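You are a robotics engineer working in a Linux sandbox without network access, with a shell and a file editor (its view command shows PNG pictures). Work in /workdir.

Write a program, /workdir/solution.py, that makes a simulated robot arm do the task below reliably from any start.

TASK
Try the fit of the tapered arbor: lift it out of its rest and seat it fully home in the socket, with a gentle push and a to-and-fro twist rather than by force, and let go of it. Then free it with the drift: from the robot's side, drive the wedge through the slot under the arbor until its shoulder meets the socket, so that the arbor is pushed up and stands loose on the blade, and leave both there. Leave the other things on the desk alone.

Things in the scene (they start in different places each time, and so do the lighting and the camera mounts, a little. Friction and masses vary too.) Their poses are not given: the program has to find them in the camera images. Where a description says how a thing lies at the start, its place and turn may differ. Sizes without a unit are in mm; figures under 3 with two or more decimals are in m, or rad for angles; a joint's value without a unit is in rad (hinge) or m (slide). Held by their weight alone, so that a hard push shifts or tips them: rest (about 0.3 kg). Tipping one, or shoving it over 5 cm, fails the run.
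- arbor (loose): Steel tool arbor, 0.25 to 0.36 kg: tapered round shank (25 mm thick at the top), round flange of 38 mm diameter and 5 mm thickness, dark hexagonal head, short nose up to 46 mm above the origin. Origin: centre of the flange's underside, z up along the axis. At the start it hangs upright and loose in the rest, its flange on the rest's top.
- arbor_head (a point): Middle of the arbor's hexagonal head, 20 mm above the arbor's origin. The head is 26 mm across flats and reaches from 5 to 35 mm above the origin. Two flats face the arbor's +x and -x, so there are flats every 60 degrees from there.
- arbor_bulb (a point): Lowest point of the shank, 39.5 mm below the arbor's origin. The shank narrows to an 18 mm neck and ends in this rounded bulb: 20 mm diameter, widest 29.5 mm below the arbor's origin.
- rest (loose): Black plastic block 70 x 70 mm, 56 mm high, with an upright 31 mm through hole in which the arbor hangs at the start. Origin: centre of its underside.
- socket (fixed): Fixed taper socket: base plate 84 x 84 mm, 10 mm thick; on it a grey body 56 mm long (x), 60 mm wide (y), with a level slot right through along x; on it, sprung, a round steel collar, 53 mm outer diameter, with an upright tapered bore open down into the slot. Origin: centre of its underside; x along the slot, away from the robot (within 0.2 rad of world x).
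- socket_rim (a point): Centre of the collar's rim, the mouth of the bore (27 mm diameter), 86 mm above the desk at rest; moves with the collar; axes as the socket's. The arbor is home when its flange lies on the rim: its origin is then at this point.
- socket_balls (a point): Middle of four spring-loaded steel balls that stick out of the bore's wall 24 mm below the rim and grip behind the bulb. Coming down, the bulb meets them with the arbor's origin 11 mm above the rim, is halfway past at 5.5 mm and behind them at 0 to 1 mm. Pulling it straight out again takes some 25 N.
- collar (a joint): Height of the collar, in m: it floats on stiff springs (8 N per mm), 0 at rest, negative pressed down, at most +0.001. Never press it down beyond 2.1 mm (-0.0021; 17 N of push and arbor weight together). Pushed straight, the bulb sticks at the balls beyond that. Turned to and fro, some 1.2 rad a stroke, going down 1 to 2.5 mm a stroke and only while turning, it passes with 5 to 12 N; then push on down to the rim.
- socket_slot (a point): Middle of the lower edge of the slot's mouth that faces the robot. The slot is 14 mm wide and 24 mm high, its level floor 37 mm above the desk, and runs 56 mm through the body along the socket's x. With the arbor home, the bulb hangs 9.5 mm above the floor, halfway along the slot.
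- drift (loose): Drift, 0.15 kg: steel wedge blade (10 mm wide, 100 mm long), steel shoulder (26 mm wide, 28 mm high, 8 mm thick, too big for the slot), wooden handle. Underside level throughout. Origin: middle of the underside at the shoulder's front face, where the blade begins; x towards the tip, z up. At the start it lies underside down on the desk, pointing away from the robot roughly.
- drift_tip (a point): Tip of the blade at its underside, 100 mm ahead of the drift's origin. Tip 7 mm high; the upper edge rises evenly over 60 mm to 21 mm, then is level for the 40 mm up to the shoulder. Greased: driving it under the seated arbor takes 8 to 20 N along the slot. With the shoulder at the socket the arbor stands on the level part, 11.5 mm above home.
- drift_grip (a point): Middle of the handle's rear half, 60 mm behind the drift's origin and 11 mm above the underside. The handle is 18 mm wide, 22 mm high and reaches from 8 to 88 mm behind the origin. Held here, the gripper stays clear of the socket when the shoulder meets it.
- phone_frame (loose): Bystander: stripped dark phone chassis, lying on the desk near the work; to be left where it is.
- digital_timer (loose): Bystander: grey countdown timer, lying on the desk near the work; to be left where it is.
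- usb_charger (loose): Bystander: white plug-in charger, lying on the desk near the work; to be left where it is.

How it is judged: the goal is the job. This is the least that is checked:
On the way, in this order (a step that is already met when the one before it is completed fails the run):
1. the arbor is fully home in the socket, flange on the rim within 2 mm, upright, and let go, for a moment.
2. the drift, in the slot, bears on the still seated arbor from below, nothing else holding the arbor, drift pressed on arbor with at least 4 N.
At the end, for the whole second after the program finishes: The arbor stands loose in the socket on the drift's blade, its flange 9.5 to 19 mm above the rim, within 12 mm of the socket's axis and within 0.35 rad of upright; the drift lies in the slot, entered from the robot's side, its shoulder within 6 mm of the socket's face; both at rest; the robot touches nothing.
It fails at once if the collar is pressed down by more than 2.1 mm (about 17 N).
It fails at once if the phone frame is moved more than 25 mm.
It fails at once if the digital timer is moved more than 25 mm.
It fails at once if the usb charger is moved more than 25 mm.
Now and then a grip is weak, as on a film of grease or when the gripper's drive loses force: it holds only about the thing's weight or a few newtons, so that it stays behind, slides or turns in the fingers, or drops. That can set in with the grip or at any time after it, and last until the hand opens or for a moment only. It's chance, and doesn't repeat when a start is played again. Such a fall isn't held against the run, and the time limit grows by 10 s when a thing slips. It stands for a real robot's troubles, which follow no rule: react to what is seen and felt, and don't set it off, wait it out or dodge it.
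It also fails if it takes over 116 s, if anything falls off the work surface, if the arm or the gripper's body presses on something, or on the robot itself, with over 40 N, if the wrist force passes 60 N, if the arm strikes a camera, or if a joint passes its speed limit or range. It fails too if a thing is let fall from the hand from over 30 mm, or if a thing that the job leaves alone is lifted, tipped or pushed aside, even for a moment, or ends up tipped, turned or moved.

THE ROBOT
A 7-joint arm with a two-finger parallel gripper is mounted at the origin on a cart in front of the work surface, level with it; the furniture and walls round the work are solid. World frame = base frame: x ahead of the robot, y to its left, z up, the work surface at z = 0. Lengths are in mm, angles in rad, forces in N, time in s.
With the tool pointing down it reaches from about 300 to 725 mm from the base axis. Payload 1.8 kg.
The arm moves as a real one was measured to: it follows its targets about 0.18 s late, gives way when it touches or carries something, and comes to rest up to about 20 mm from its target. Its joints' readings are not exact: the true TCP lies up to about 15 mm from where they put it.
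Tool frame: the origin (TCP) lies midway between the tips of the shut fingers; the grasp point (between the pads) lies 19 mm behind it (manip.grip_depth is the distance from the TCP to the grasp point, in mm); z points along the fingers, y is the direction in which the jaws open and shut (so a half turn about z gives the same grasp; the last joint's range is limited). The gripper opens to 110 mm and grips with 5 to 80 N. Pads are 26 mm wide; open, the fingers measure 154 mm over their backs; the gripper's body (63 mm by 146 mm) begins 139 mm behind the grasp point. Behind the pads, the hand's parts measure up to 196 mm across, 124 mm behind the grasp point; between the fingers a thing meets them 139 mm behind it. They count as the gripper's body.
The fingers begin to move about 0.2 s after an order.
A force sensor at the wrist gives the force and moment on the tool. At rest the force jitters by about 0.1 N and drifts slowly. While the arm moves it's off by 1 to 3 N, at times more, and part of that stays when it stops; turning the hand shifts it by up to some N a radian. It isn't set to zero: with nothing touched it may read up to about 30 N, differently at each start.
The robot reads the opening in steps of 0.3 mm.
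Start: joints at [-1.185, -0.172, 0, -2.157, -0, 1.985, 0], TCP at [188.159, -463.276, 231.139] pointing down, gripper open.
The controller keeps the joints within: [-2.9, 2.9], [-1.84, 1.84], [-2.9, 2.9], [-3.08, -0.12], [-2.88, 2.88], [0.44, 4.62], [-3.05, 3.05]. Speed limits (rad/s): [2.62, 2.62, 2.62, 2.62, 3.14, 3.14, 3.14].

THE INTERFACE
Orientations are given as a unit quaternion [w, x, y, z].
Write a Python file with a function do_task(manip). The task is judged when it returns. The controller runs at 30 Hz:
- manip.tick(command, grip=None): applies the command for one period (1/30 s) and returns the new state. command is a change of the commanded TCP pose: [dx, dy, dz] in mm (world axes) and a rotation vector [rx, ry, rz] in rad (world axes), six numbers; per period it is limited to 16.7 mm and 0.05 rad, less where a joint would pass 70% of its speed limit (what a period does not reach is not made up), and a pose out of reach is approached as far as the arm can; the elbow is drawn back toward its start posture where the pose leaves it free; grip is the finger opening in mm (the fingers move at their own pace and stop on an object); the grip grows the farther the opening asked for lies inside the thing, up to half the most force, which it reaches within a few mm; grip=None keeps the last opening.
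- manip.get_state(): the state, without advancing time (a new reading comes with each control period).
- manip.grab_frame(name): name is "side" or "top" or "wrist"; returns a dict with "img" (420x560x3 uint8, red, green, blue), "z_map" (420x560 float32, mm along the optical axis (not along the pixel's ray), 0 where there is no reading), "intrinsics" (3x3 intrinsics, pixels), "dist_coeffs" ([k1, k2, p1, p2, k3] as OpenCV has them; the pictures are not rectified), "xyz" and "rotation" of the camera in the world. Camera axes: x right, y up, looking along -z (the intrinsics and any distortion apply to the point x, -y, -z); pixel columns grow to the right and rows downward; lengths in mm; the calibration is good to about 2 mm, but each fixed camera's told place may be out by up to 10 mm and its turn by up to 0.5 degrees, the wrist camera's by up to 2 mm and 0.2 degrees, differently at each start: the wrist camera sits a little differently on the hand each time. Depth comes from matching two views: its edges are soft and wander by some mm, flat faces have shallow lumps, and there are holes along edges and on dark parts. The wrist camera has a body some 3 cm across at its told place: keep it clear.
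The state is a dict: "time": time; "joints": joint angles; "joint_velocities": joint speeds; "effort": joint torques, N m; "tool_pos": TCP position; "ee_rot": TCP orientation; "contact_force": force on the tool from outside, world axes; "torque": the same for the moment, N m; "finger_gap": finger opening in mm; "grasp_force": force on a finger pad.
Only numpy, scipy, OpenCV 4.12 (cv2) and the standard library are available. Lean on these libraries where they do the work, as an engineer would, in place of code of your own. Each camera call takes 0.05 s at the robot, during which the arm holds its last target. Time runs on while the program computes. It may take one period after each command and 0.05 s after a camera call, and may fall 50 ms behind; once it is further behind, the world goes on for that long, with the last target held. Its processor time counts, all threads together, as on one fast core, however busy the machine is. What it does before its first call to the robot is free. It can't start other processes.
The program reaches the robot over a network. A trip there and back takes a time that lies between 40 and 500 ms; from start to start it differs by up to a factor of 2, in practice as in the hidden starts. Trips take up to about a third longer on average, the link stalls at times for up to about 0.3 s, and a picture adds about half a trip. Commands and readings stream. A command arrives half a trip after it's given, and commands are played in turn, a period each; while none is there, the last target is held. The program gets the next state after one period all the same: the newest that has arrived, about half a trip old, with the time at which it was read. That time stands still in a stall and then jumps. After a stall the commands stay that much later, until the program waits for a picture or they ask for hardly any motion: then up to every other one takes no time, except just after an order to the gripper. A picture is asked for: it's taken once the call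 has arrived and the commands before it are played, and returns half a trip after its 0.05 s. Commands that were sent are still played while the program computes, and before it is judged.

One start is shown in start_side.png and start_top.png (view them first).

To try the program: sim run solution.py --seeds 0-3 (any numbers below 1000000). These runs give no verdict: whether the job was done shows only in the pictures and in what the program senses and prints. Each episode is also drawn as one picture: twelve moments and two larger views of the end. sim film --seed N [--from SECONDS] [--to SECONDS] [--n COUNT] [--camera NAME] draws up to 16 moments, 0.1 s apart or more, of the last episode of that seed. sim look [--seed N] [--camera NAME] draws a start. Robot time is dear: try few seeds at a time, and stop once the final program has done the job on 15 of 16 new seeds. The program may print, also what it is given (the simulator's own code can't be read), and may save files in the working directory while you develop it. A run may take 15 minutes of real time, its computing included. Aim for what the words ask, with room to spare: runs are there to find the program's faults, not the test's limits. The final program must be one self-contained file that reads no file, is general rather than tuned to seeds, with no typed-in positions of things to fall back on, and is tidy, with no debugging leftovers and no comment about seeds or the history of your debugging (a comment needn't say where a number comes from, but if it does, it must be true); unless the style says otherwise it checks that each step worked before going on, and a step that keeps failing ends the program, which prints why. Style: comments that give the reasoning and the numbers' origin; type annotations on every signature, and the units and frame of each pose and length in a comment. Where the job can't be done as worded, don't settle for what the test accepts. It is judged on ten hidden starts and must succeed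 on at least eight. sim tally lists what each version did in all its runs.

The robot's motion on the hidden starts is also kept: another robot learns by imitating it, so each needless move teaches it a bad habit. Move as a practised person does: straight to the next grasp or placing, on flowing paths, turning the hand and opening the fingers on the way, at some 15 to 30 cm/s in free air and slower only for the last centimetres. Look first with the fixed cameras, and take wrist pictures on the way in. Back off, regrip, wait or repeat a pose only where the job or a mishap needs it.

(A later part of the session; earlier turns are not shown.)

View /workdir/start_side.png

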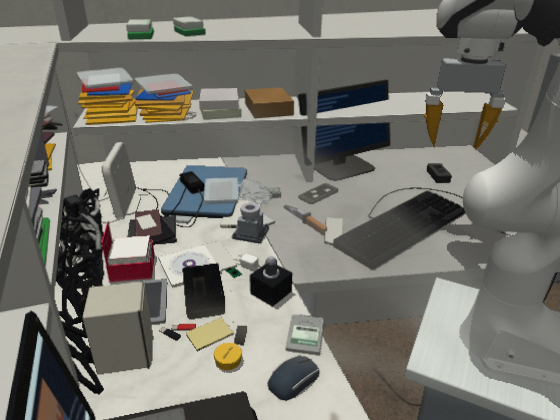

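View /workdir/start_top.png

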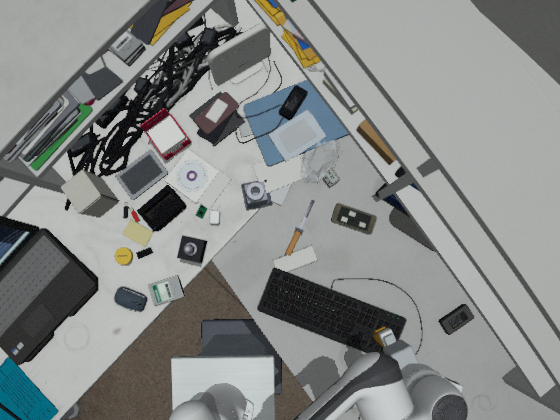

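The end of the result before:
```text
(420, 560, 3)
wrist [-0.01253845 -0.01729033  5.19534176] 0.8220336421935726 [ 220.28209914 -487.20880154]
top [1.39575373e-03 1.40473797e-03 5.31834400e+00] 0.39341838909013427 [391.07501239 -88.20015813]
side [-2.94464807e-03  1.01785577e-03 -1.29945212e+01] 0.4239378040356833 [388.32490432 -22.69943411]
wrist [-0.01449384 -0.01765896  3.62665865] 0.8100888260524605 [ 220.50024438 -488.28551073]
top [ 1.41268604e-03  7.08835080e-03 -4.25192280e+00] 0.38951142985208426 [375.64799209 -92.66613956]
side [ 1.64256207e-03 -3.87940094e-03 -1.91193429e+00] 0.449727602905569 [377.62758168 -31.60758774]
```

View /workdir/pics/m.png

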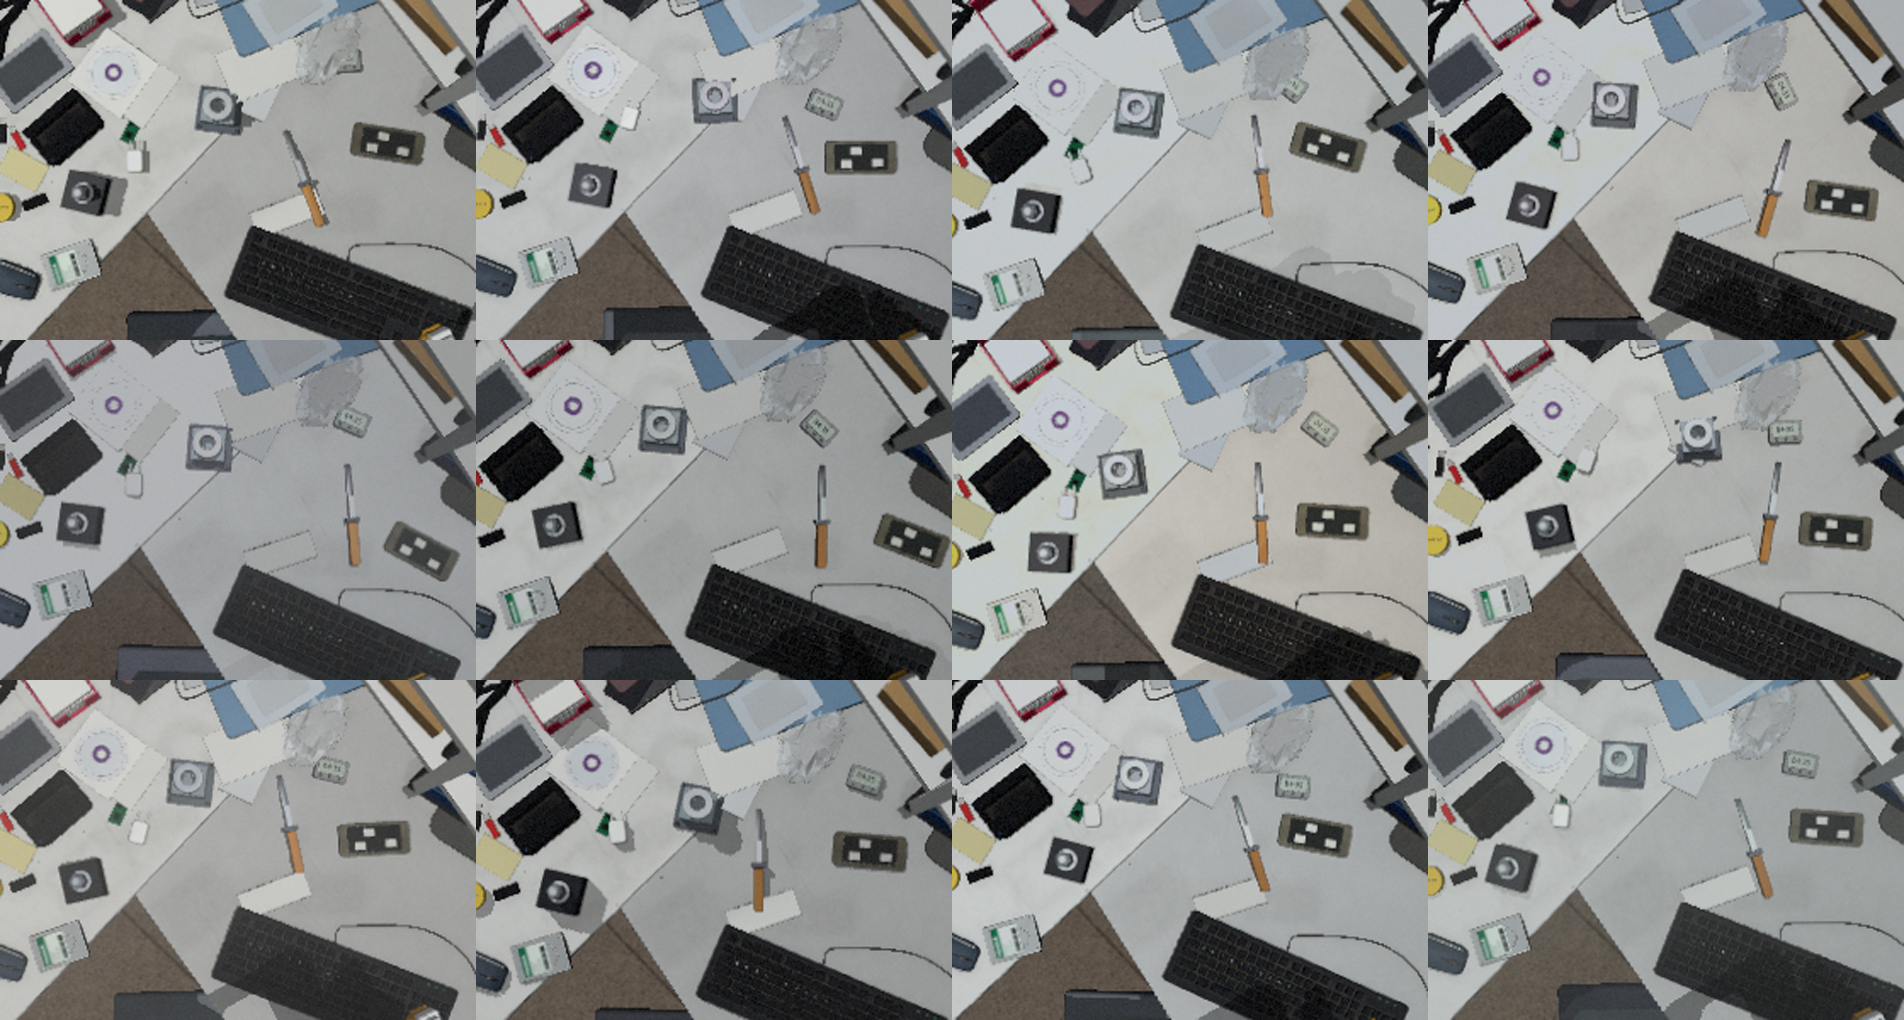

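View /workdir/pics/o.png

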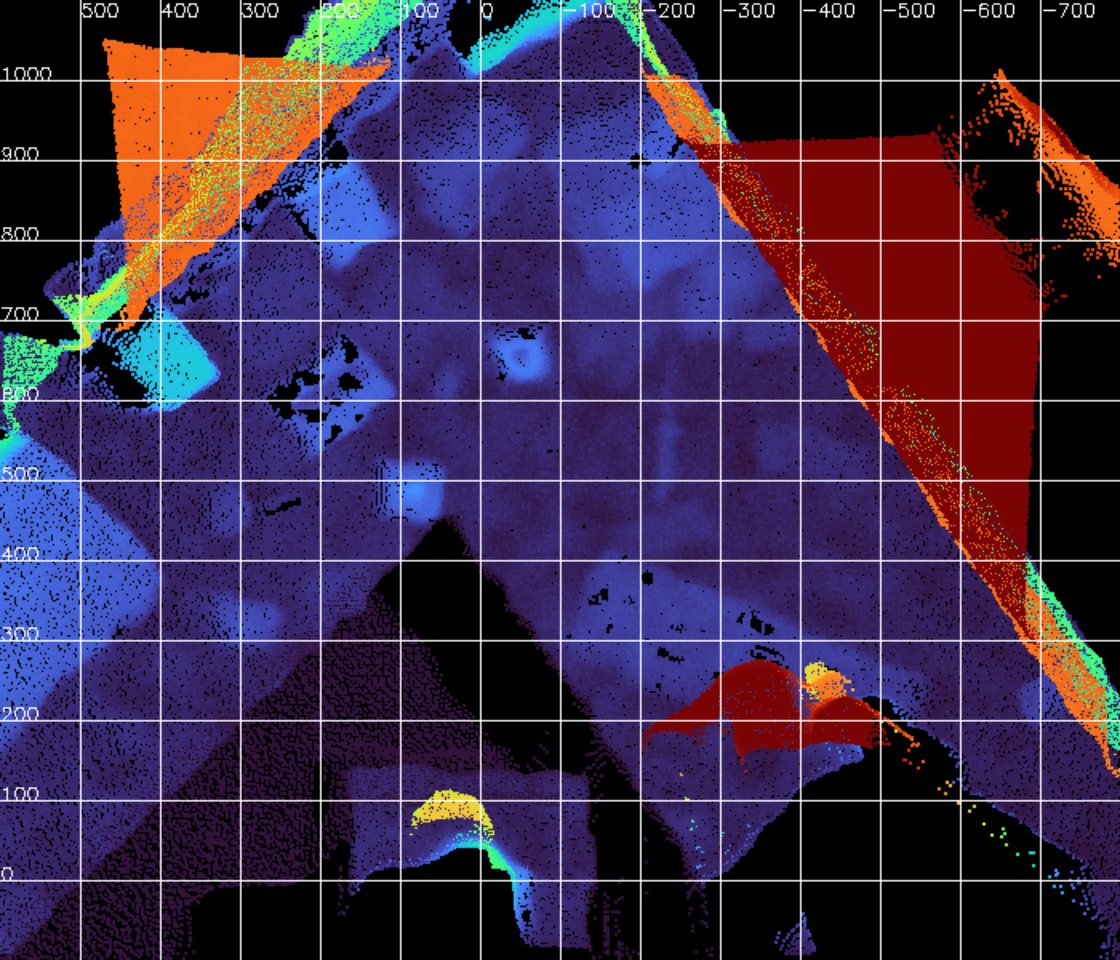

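```bash
cd /workdir; cat > dev/cap1.py <<'E'
import pickle, time, numpy as np, os, cv2
from scipy.spatial.transform import Rotation as Ro
def q2R(q): return Ro.from_quat([q[1],q[2],q[3],q[0]]).as_matrix()
def down(yaw): return Ro.from_euler('z',yaw).as_matrix()@np.diag([1.,-1,-1])
def cloud(f):
    h,w=f['z_map'].shape
    u,v=np.meshgrid(np.arange(w),np.arange(h))
    p=cv2.undistortPoints(np.stack([u,v],-1).reshape(-1,1,2).astype(np.float64),f['intrinsics'],f['dist_coeffs']).reshape(h,w,2)
    z=f['z_map']
    P=np.stack([p[...,0]*z,-p[...,1]*z,-z],-1)@q2R(f['rotation']).T+f['xyz']
    P[z==0]=np.nan
    return P
def do_task(manip):
    s=manip.get_state(); log=[]; fr=[]
    C={'p':s['tool_pos'].copy(),'R':q2R(s['ee_rot'])}
    def tick(p,R,g=None):
        st=manip.tick(np.r_[p-C['p'],Ro.from_matrix(R@C['R'].T).as_rotvec()],g); C['p']=p.copy();C['R']=R
        log.append((p.copy(),R.copy(),g,st)); return st
    def move(p,R,T,g=None):
        p=np.array(p,float);p0=C['p'];R0=C['R'];rv=Ro.from_matrix(R@R0.T).as_rotvec();n=int(T*30)
        for i in range(1,n+1):
            u=i/n;u=u*u*(3-2*u); tick(p0+(p-p0)*u,Ro.from_rotvec(rv*u).as_matrix()@R0,g)
    def hold(T,g=None):
        for i in range(int(T*30)): tick(C['p'],C['R'],g)
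    def pic(tag,n='wrist'):
        f=manip.grab_frame(n); fr.append((tag,len(log),f,manip.get_state())); return f
    P=cloud(pic('top','top')); pic('start')
    def peak(x0,x1,y0,y1):
        m=(P[...,0]>x0)&(P[...,0]<x1)&(P[...,1]>y0)&(P[...,1]<y1)&(P[...,2]<130)
        q=P[m]; return q[q[:,2]>np.sort(q[:,2])[-30]-10].mean(0)
    r=peak(400,540,40,220); so=peak(580,740,-150,50); print(r,so)
    move([r[0]-30,r[1],200],down(0),2.8,60); pic('rest_moving'); hold(1); pic('rest200')
    move([r[0]-15,r[1],135],down(0),.8); hold(1); pic('rest135')
    move([r[0]-15,r[1],135],down(.6),.8); hold(.8); pic('rest135y+')
    move([r[0]-15,r[1],135],down(-.6),1.2); hold(.8); pic('rest135y-')
    move([so[0]-55,so[1],160],down(0),1.3,26); hold(1); pic('sock55')
    move([so[0],so[1],130],down(0),.8); hold(1); pic('sock0')
    for ax in range(3):
        d=np.eye(3)[ax]*(1 if ax==2 else -1)
        p=C['p'].copy()
        move(p+d*8,C['R'],1.5); hold(.4); move(p,C['R'],1.5); hold(.4)
    for y in (.6,-.6,.6,0): move(C['p'],down(y),1.1)
    move([so[0]-195,so[1],70],down(0),1.5,18); hold(1); pic('slot')
    move([470,-230,130],down(0),1.5,50); hold(1); pic('drift')
    i=len([f for f in os.listdir('data') if f.startswith('c1_')])
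    pickle.dump((log,fr),open('data/c1_%d.pkl'%int(fr[0][2]['xyz'][0]*1000),'wb'))
E
sim run dev/cap1.py --seeds 0; sim run dev/cap1.py --seeds 2;  ls data pics
```

```text
seed 0: ran (41.23 s, 0.06 s of it while the program computed)
  peaks (forces smoothed over 0.04 s; joint_speed as a share of its limit): {'wrist_N': 1.59, 'joint_speed': 0.47}
  printed:
    [518.74614582 137.58650861  93.62969429] [ 669.85315035 -127.90320655   81.28061937]
seed 0 drawn, picture: /workdir/pics/film_3_0.png
1 run
seed 2: ran (40.79 s, 0.05 s of it while the program computed)
  peaks (forces smoothed over 0.04 s; joint_speed as a share of its limit): {'wrist_N': 1.35, 'joint_speed': 0.47}
  printed:
    [497.96302632 128.64923016 105.05986242] [ 645.16973272 -112.03748512   92.87485699]
seed 2 drawn, picture: /workdir/pics/film_4_2.png
1 run
data:
c0_0_99004.pkl
c0_1_93833.pkl
c1_483612.pkl
c1_499004.pkl

pics:
film_3_0.png
film_4_2.png
look_1.png
look_10.png
look_11.png
look_12.png
look_13.png
look_2.png
look_3.png
look_4.png
look_5.png
look_6.png
look_7.png
look_8.png
look_9.png
m.png
o.png
v_0.png
v_1.png
w_0.png
w_1.png
```

```bash
cd /workdir; cat >> dev/common.py <<'E'
def plot(series,fn,W=1800,Hh=210,xr=None):
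    rows=[]
    cols=[(0,0,220),(0,150,0),(220,0,0),(0,0,0),(200,0,200),(0,160,200),(120,120,120)]
    for name,t,Y in series:
        t=np.asarray(t,float);Y=np.asarray(Y,float).reshape(len(t),-1)
        if xr: m=(t>=xr[0])&(t<=xr[1]); t=t[m];Y=Y[m]
        im=np.full((Hh,W,3),255,np.uint8); lo,hi=np.nanmin(Y),np.nanmax(Y); hi+=1e-6
        x0,x1=xr if xr else (t[0],t[-1])
        X=lambda x:(x-x0)/(x1-x0)*(W-70)+60; Yy=lambda y:Hh-15-(y-lo)/(hi-lo)*(Hh-30)
        def st(r,n):
            s=10**np.floor(np.log10(r/n)); return s*min([k for k in(1,2,5,10) if k*s>=r/n])
        s=st(hi-lo,7)
        for y in np.arange(np.ceil(lo/s)*s,hi,s): cv2.line(im,(60,int(Yy(y))),(W,int(Yy(y))),(220,220,220)); cv2.putText(im,'%.4g'%round(y,6),(2,int(Yy(y))+4),0,.4,(0,0,0))
        s=st(x1-x0,30)
        for x in np.arange(np.ceil(x0/s)*s,x1,s): cv2.line(im,(int(X(x)),0),(int(X(x)),Hh),(220,220,220)); cv2.putText(im,'%.4g'%x,(int(X(x)),Hh-3),0,.4,(0,0,0))
        for k in range(Y.shape[1]): cv2.polylines(im,[np.c_[X(t),Yy(np.nan_to_num(Y[:,k]))].astype(np.int32)],False,cols[k%7],1,cv2.LINE_AA)
        cv2.putText(im,name,(70,14),0,.55,(0,0,0)); rows.append(im)
    cv2.imwrite(fn,np.vstack(rows))
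E
cat > dev/v2.py <<'E'
from common import *
log,fr=pickle.load(open('data/c1_499004.pkl','rb'))
ims=[]
for tag,i,f,s in fr[2:]:
    P=cloud(f); a=f['img'][...,::-1].copy(); cv2.putText(a,tag,(5,20),0,.6,(0,0,255)); ims.append(a)
    cv2.imwrite('pics/f_%s.png'%tag,cv2.resize(np.hstack([a,hcol(P[...,2],-10,110)]),None,fx=1.75,fy=1.75))
cv2.imwrite('pics/m.png',np.vstack([np.hstack(ims[i:i+3]) for i in (0,3,6)]))
for fn in ('499004','483612'):
  log,fr=pickle.load(open('data/c1_%s.pkl'%fn,'rb'))
  for tag,i,f,s in fr[1:]:
    P=cloud(f).reshape(-1,3); P=P[np.isfinite(P[:,2])]; P=P[(abs(P[:,2])<20)]
    A=np.c_[P[:,:2]-s['tool_pos'][:2],np.ones(len(P))]; m=np.ones(len(P),bool)
    for t in (10,6,4,3,2,1.5,1.5,1.5):
        c=np.linalg.lstsq(A[m],P[m,2],rcond=None)[0]; m=abs(A@c-P[:,2])<t
    print(tag,c.round(4),m.mean().round(2),s['tool_pos'].round(1),s['time'],log[i-1][3]['time'],log[min(i,len(log)-1)][3]['time'])
log,fr=pickle.load(open('data/c1_499004.pkl','rb'))
t=np.arange(len(log))/30; cp=np.array([l[0] for l in log]); p=np.array([l[3]['tool_pos'] for l in log]); F=np.array([l[3]['contact_force'] for l in log]);T=np.array([l[3]['torque'] for l in log])
er=np.array([Ro.from_matrix(q2R(l[3]['ee_rot'])@l[1].T).as_rotvec() for l in log])
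plot([('cmd',t,cp),('err',t,np.clip(p-cp,-15,15)),('rerr',t,np.clip(er,-.04,.04)),('F',t,F-F[0]),('T',t,T-T[0]),('time',t,np.diff([0]+[l[3]['time'] for l in log]).clip(0,.3)),('gap',t,[l[3]['finger_gap'] for l in log])],'pics/p.png')
E
python3 dev/v2.py
```

View /workdir/pics/m.png

View /workdir/pics/p.png

```text
start [-0.0126 -0.0172  5.146 ] 0.79 [ 188.  -463.   227.8] 0.8 39.1583 0.8333
rest_moving [ 0.0146 -0.0168  4.6837] 0.7 [481.6 138.5 197.5] 4.1667 3.5667 4.1667
rest200 [ 0.0156 -0.0158  4.9083] 0.69 [482.9 136.9 199.1] 5.6833 5.1583 5.7167
rest135 [ 0.0161 -0.0131  4.9182] 0.7 [500.9 138.4 133.4] 8.0083 7.5083 8.0333
rest135y+ [ 0.0144 -0.0139  4.9628] 0.67 [501.  138.3 133.5] 10.15 9.5833 10.1667
rest135y- [ 0.0185 -0.0126  5.0396] 0.69 [501.3 137.2 133.4] 12.6417 12.0917 12.675
sock55 [ 0.0071 -0.0202  6.2553] 0.64 [ 616.4 -129.6  156.6] 15.4417 14.9583 15.475
sock0 [ 0.0074 -0.0212  6.6449] 0.6 [ 671.5 -129.4  126.8] 17.725 17.25 17.8333
slot [ 0.0068 -0.0155  4.667 ] 0.77 [ 476.3 -128.    67. ] 36.6667 36.0583 36.7
drift [ 2.1000e-03 -1.8400e-02  5.1335e+00] 0.76 [ 473.6 -231.8  124.7] 39.7083 39.1583 39.1583
start [-0.0164 -0.0195 -0.14  ] 0.76 [ 188.  -463.   227.8] 0.725 38.8 0.7417
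rest_moving [ 0.0147 -0.0213 -0.466 ] 0.7 [459.8 128.6 198. ] 3.9417 3.5167 3.975
rest200 [ 0.0158 -0.0203 -0.2303] 0.69 [461.5 127.7 199.2] 5.4583 4.95 5.4917
rest135 [ 0.0164 -0.0175  0.4258] 0.71 [480.1 129.4 133.7] 7.7167 7.25 7.75
rest135y+ [ 0.0169 -0.0169  0.4689] 0.65 [480.1 129.8 134.1] 9.8333 9.3167 9.8667
rest135y- [ 0.0162 -0.0165  0.5447] 0.66 [480.5 128.7 134.1] 12.2333 11.8 12.2583
sock55 [ 0.0083 -0.0235  1.3765] 0.58 [ 591.7 -114.2  156.6] 14.975 14.5583 15.0
sock0 [ 0.0087 -0.0243  2.1214] 0.56 [ 646.8 -114.9  126.6] 17.3667 16.7917 17.4
slot [ 0.0076 -0.0192  0.803 ] 0.78 [ 451.2 -111.6   67.3] 36.3 35.6167 36.3167
drift [ 0.0028 -0.0227  0.8129] 0.74 [ 471.  -230.6  127.7] 39.375 38.8 38.8
```

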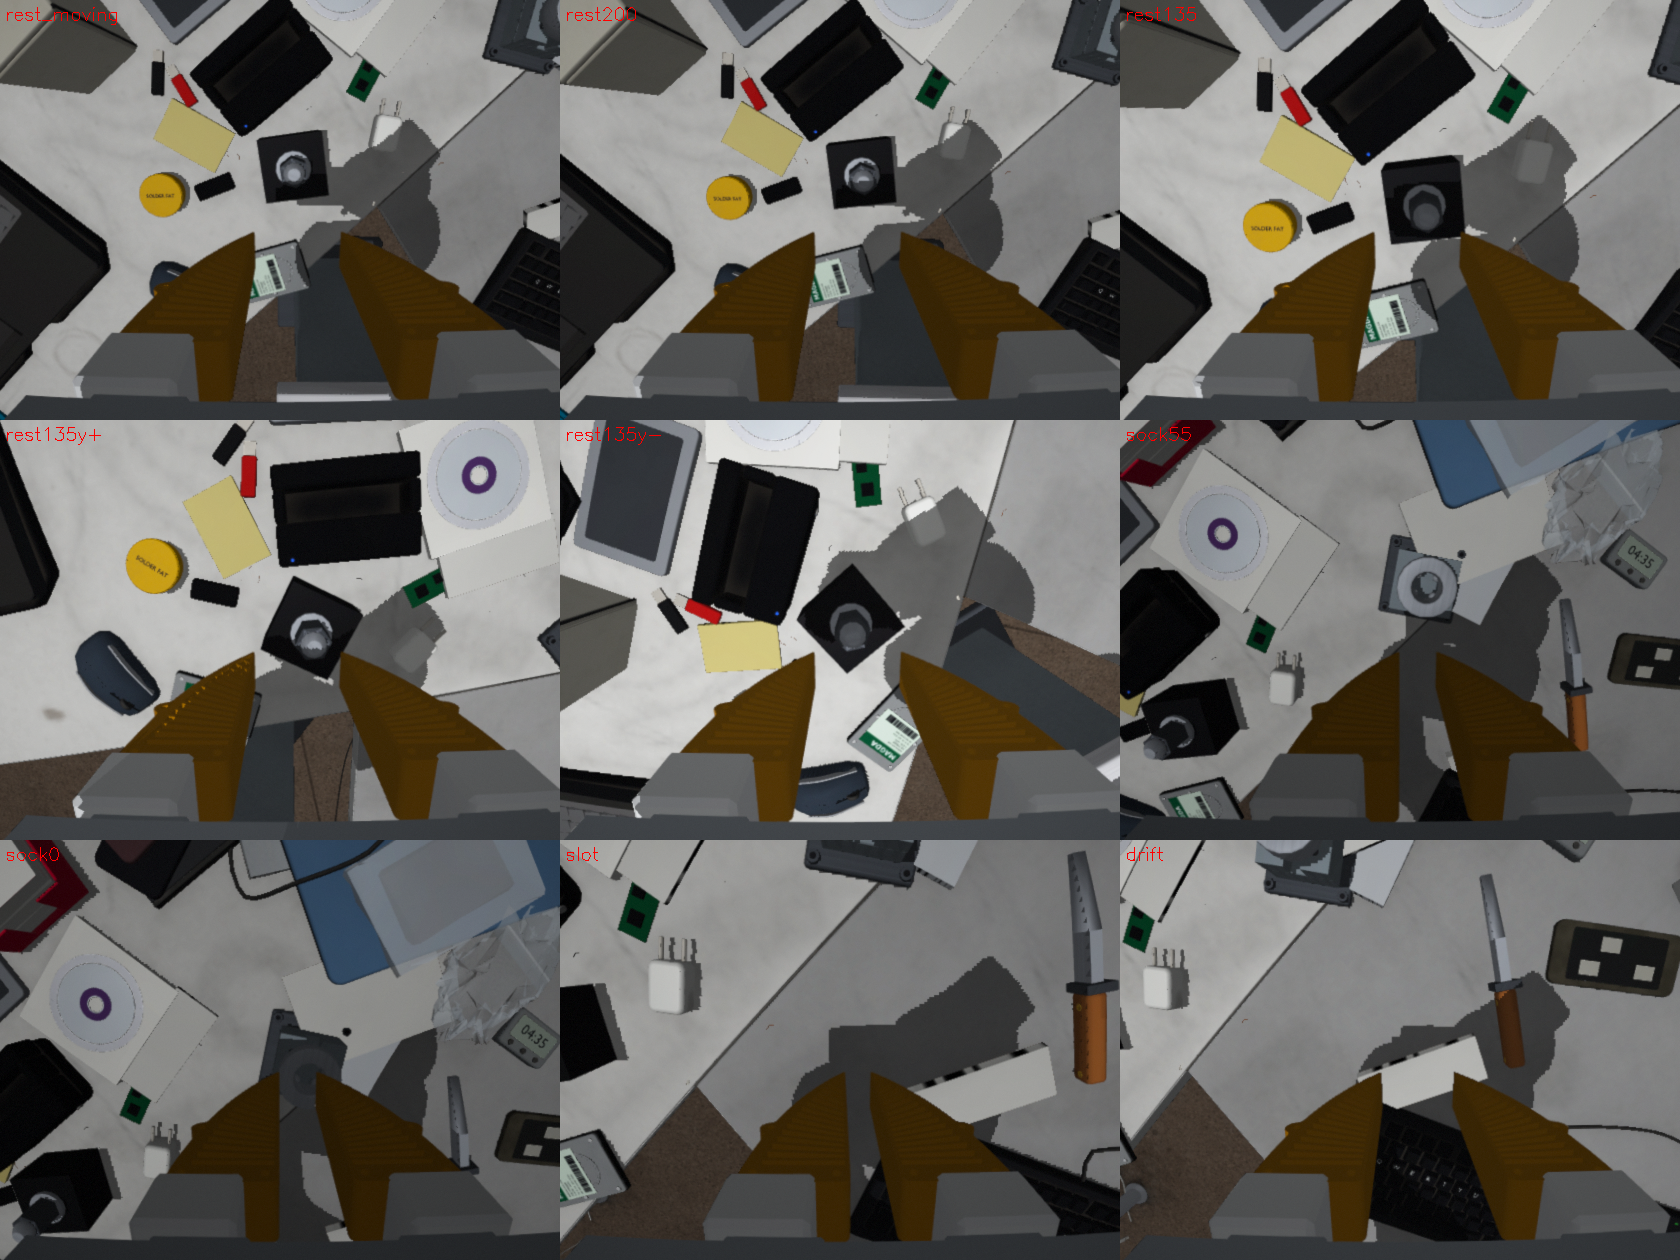

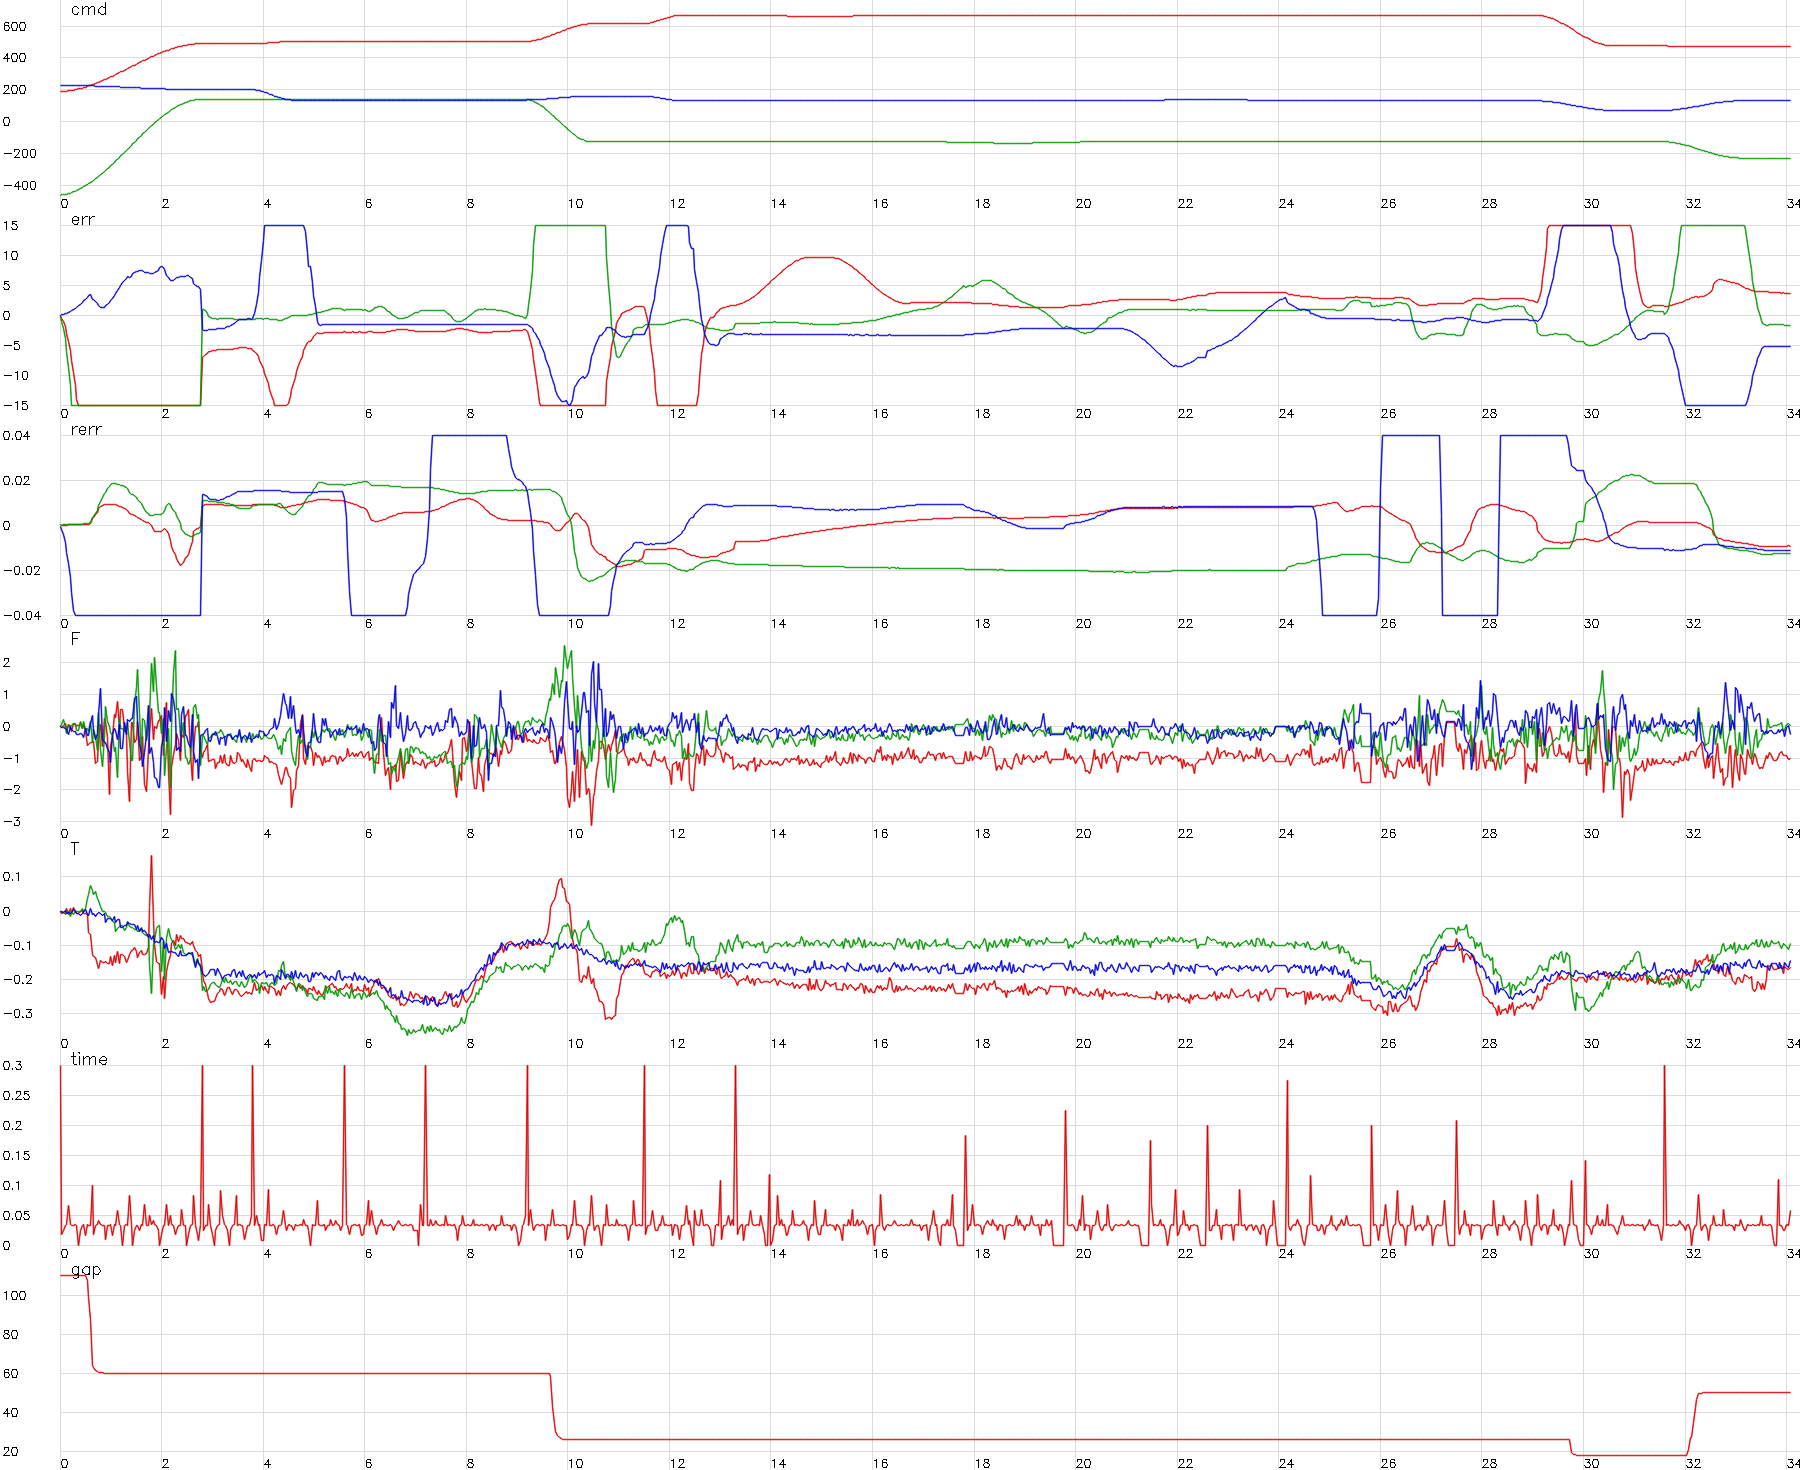

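```bash
cd /workdir; cat >> dev/common.py <<'E'
DH=[(0,333,0),(0,0,-np.pi/2),(0,316,np.pi/2),(82.5,0,np.pi/2),(-82.5,384,-np.pi/2),(0,0,np.pi/2),(88,0,np.pi/2)]
def fk(q,full=False):
    T=np.eye(4);Ts=[]
    for (a,d,al),t in zip(DH,q):
        ca,sa,c,s=np.cos(al),np.sin(al),np.cos(t),np.sin(t)
        T=T@np.array([[c,-s,0,a],[s*ca,c*ca,-sa,-d*sa],[s*sa,c*sa,ca,d*ca],[0,0,0,1]]);Ts.append(T)
    return Ts if full else T
E
cat > dev/v3.py <<'E'
from common import *
np.set_printoptions(precision=4,suppress=True,linewidth=160)
log,fr=pickle.load(open('data/c1_499004.pkl','rb'))
for l in log[::150]:
    s=l[3];T=fk(s['joints']);print(T[:3,:3].T@(s['tool_pos']-T[:3,3]),Ro.from_matrix(T[:3,:3].T@q2R(s['ee_rot'])).as_rotvec(),s['joints'])
t=np.arange(len(log))/30; cp=np.array([l[0] for l in log]); p=np.array([l[3]['tool_pos'] for l in log]);q=np.array([l[3]['joints'] for l in log]);e=np.array([l[3]['effort'] for l in log])
i=int(13.3*30)
plot([(n,t,np.c_[cp[:,k],p[:,k]]) for k,n in enumerate('xyz')]+[('q',t,(q-q[i])[:,:6]),('eff',t,e-e[i])],'pics/p.png',xr=(13.3,29),Hh=280)
ims=[]
for tag,i,f,s in fr:
  if tag in('rest200','rest135','rest135y+','sock55'):
    P=cloud(f); a=f['img'][...,::-1]; b=hcol(P[...,2],40,110)
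    sl=(slice(110,250),slice(230,370))
    ims.append(cv2.resize(np.vstack([a[sl],b[sl]]),None,fx=3.4,fy=3.4,interpolation=cv2.INTER_NEAREST))
cv2.imwrite('pics/m.png',np.hstack(ims))
E
python3 dev/v3.py
```

View /workdir/pics/m.png

View /workdir/pics/p.png

```text
[  0.   -0.  348.3] [ 0. -0. -0.] [-1.185  -0.1643  0.     -2.156  -0.      1.9854  0.    ]
[ -0.   -0.  348.3] [ 0. -0. -0.] [-0.0117 -0.0158  0.2719 -2.2247  0.023   2.1966  0.2322]
[ -0.   -0.  348.3] [ 0. -0. -0.] [ 0.1784 -0.0027 -0.0009 -2.2123  0.0034  2.2054  0.67  ]
[  0.   -0.  348.3] [0. 0. 0.] [-0.1609  0.4506 -0.0359 -1.6113  0.0191  2.0802 -0.209 ]
[  0.   -0.  348.3] [0. 0. 0.] [-0.1825  0.4506 -0.0186 -1.6083  0.0188  2.0779 -0.209 ]
[ -0.   -0.  348.3] [0. 0. 0.] [-0.1825  0.4559 -0.0109 -1.5942  0.0183  2.0629 -0.209 ]
[ -0.   -0.  348.3] [0. 0. 0.] [-0.1873  0.4535 -0.0074 -1.6105 -0.0035  2.064  -0.2166]
```

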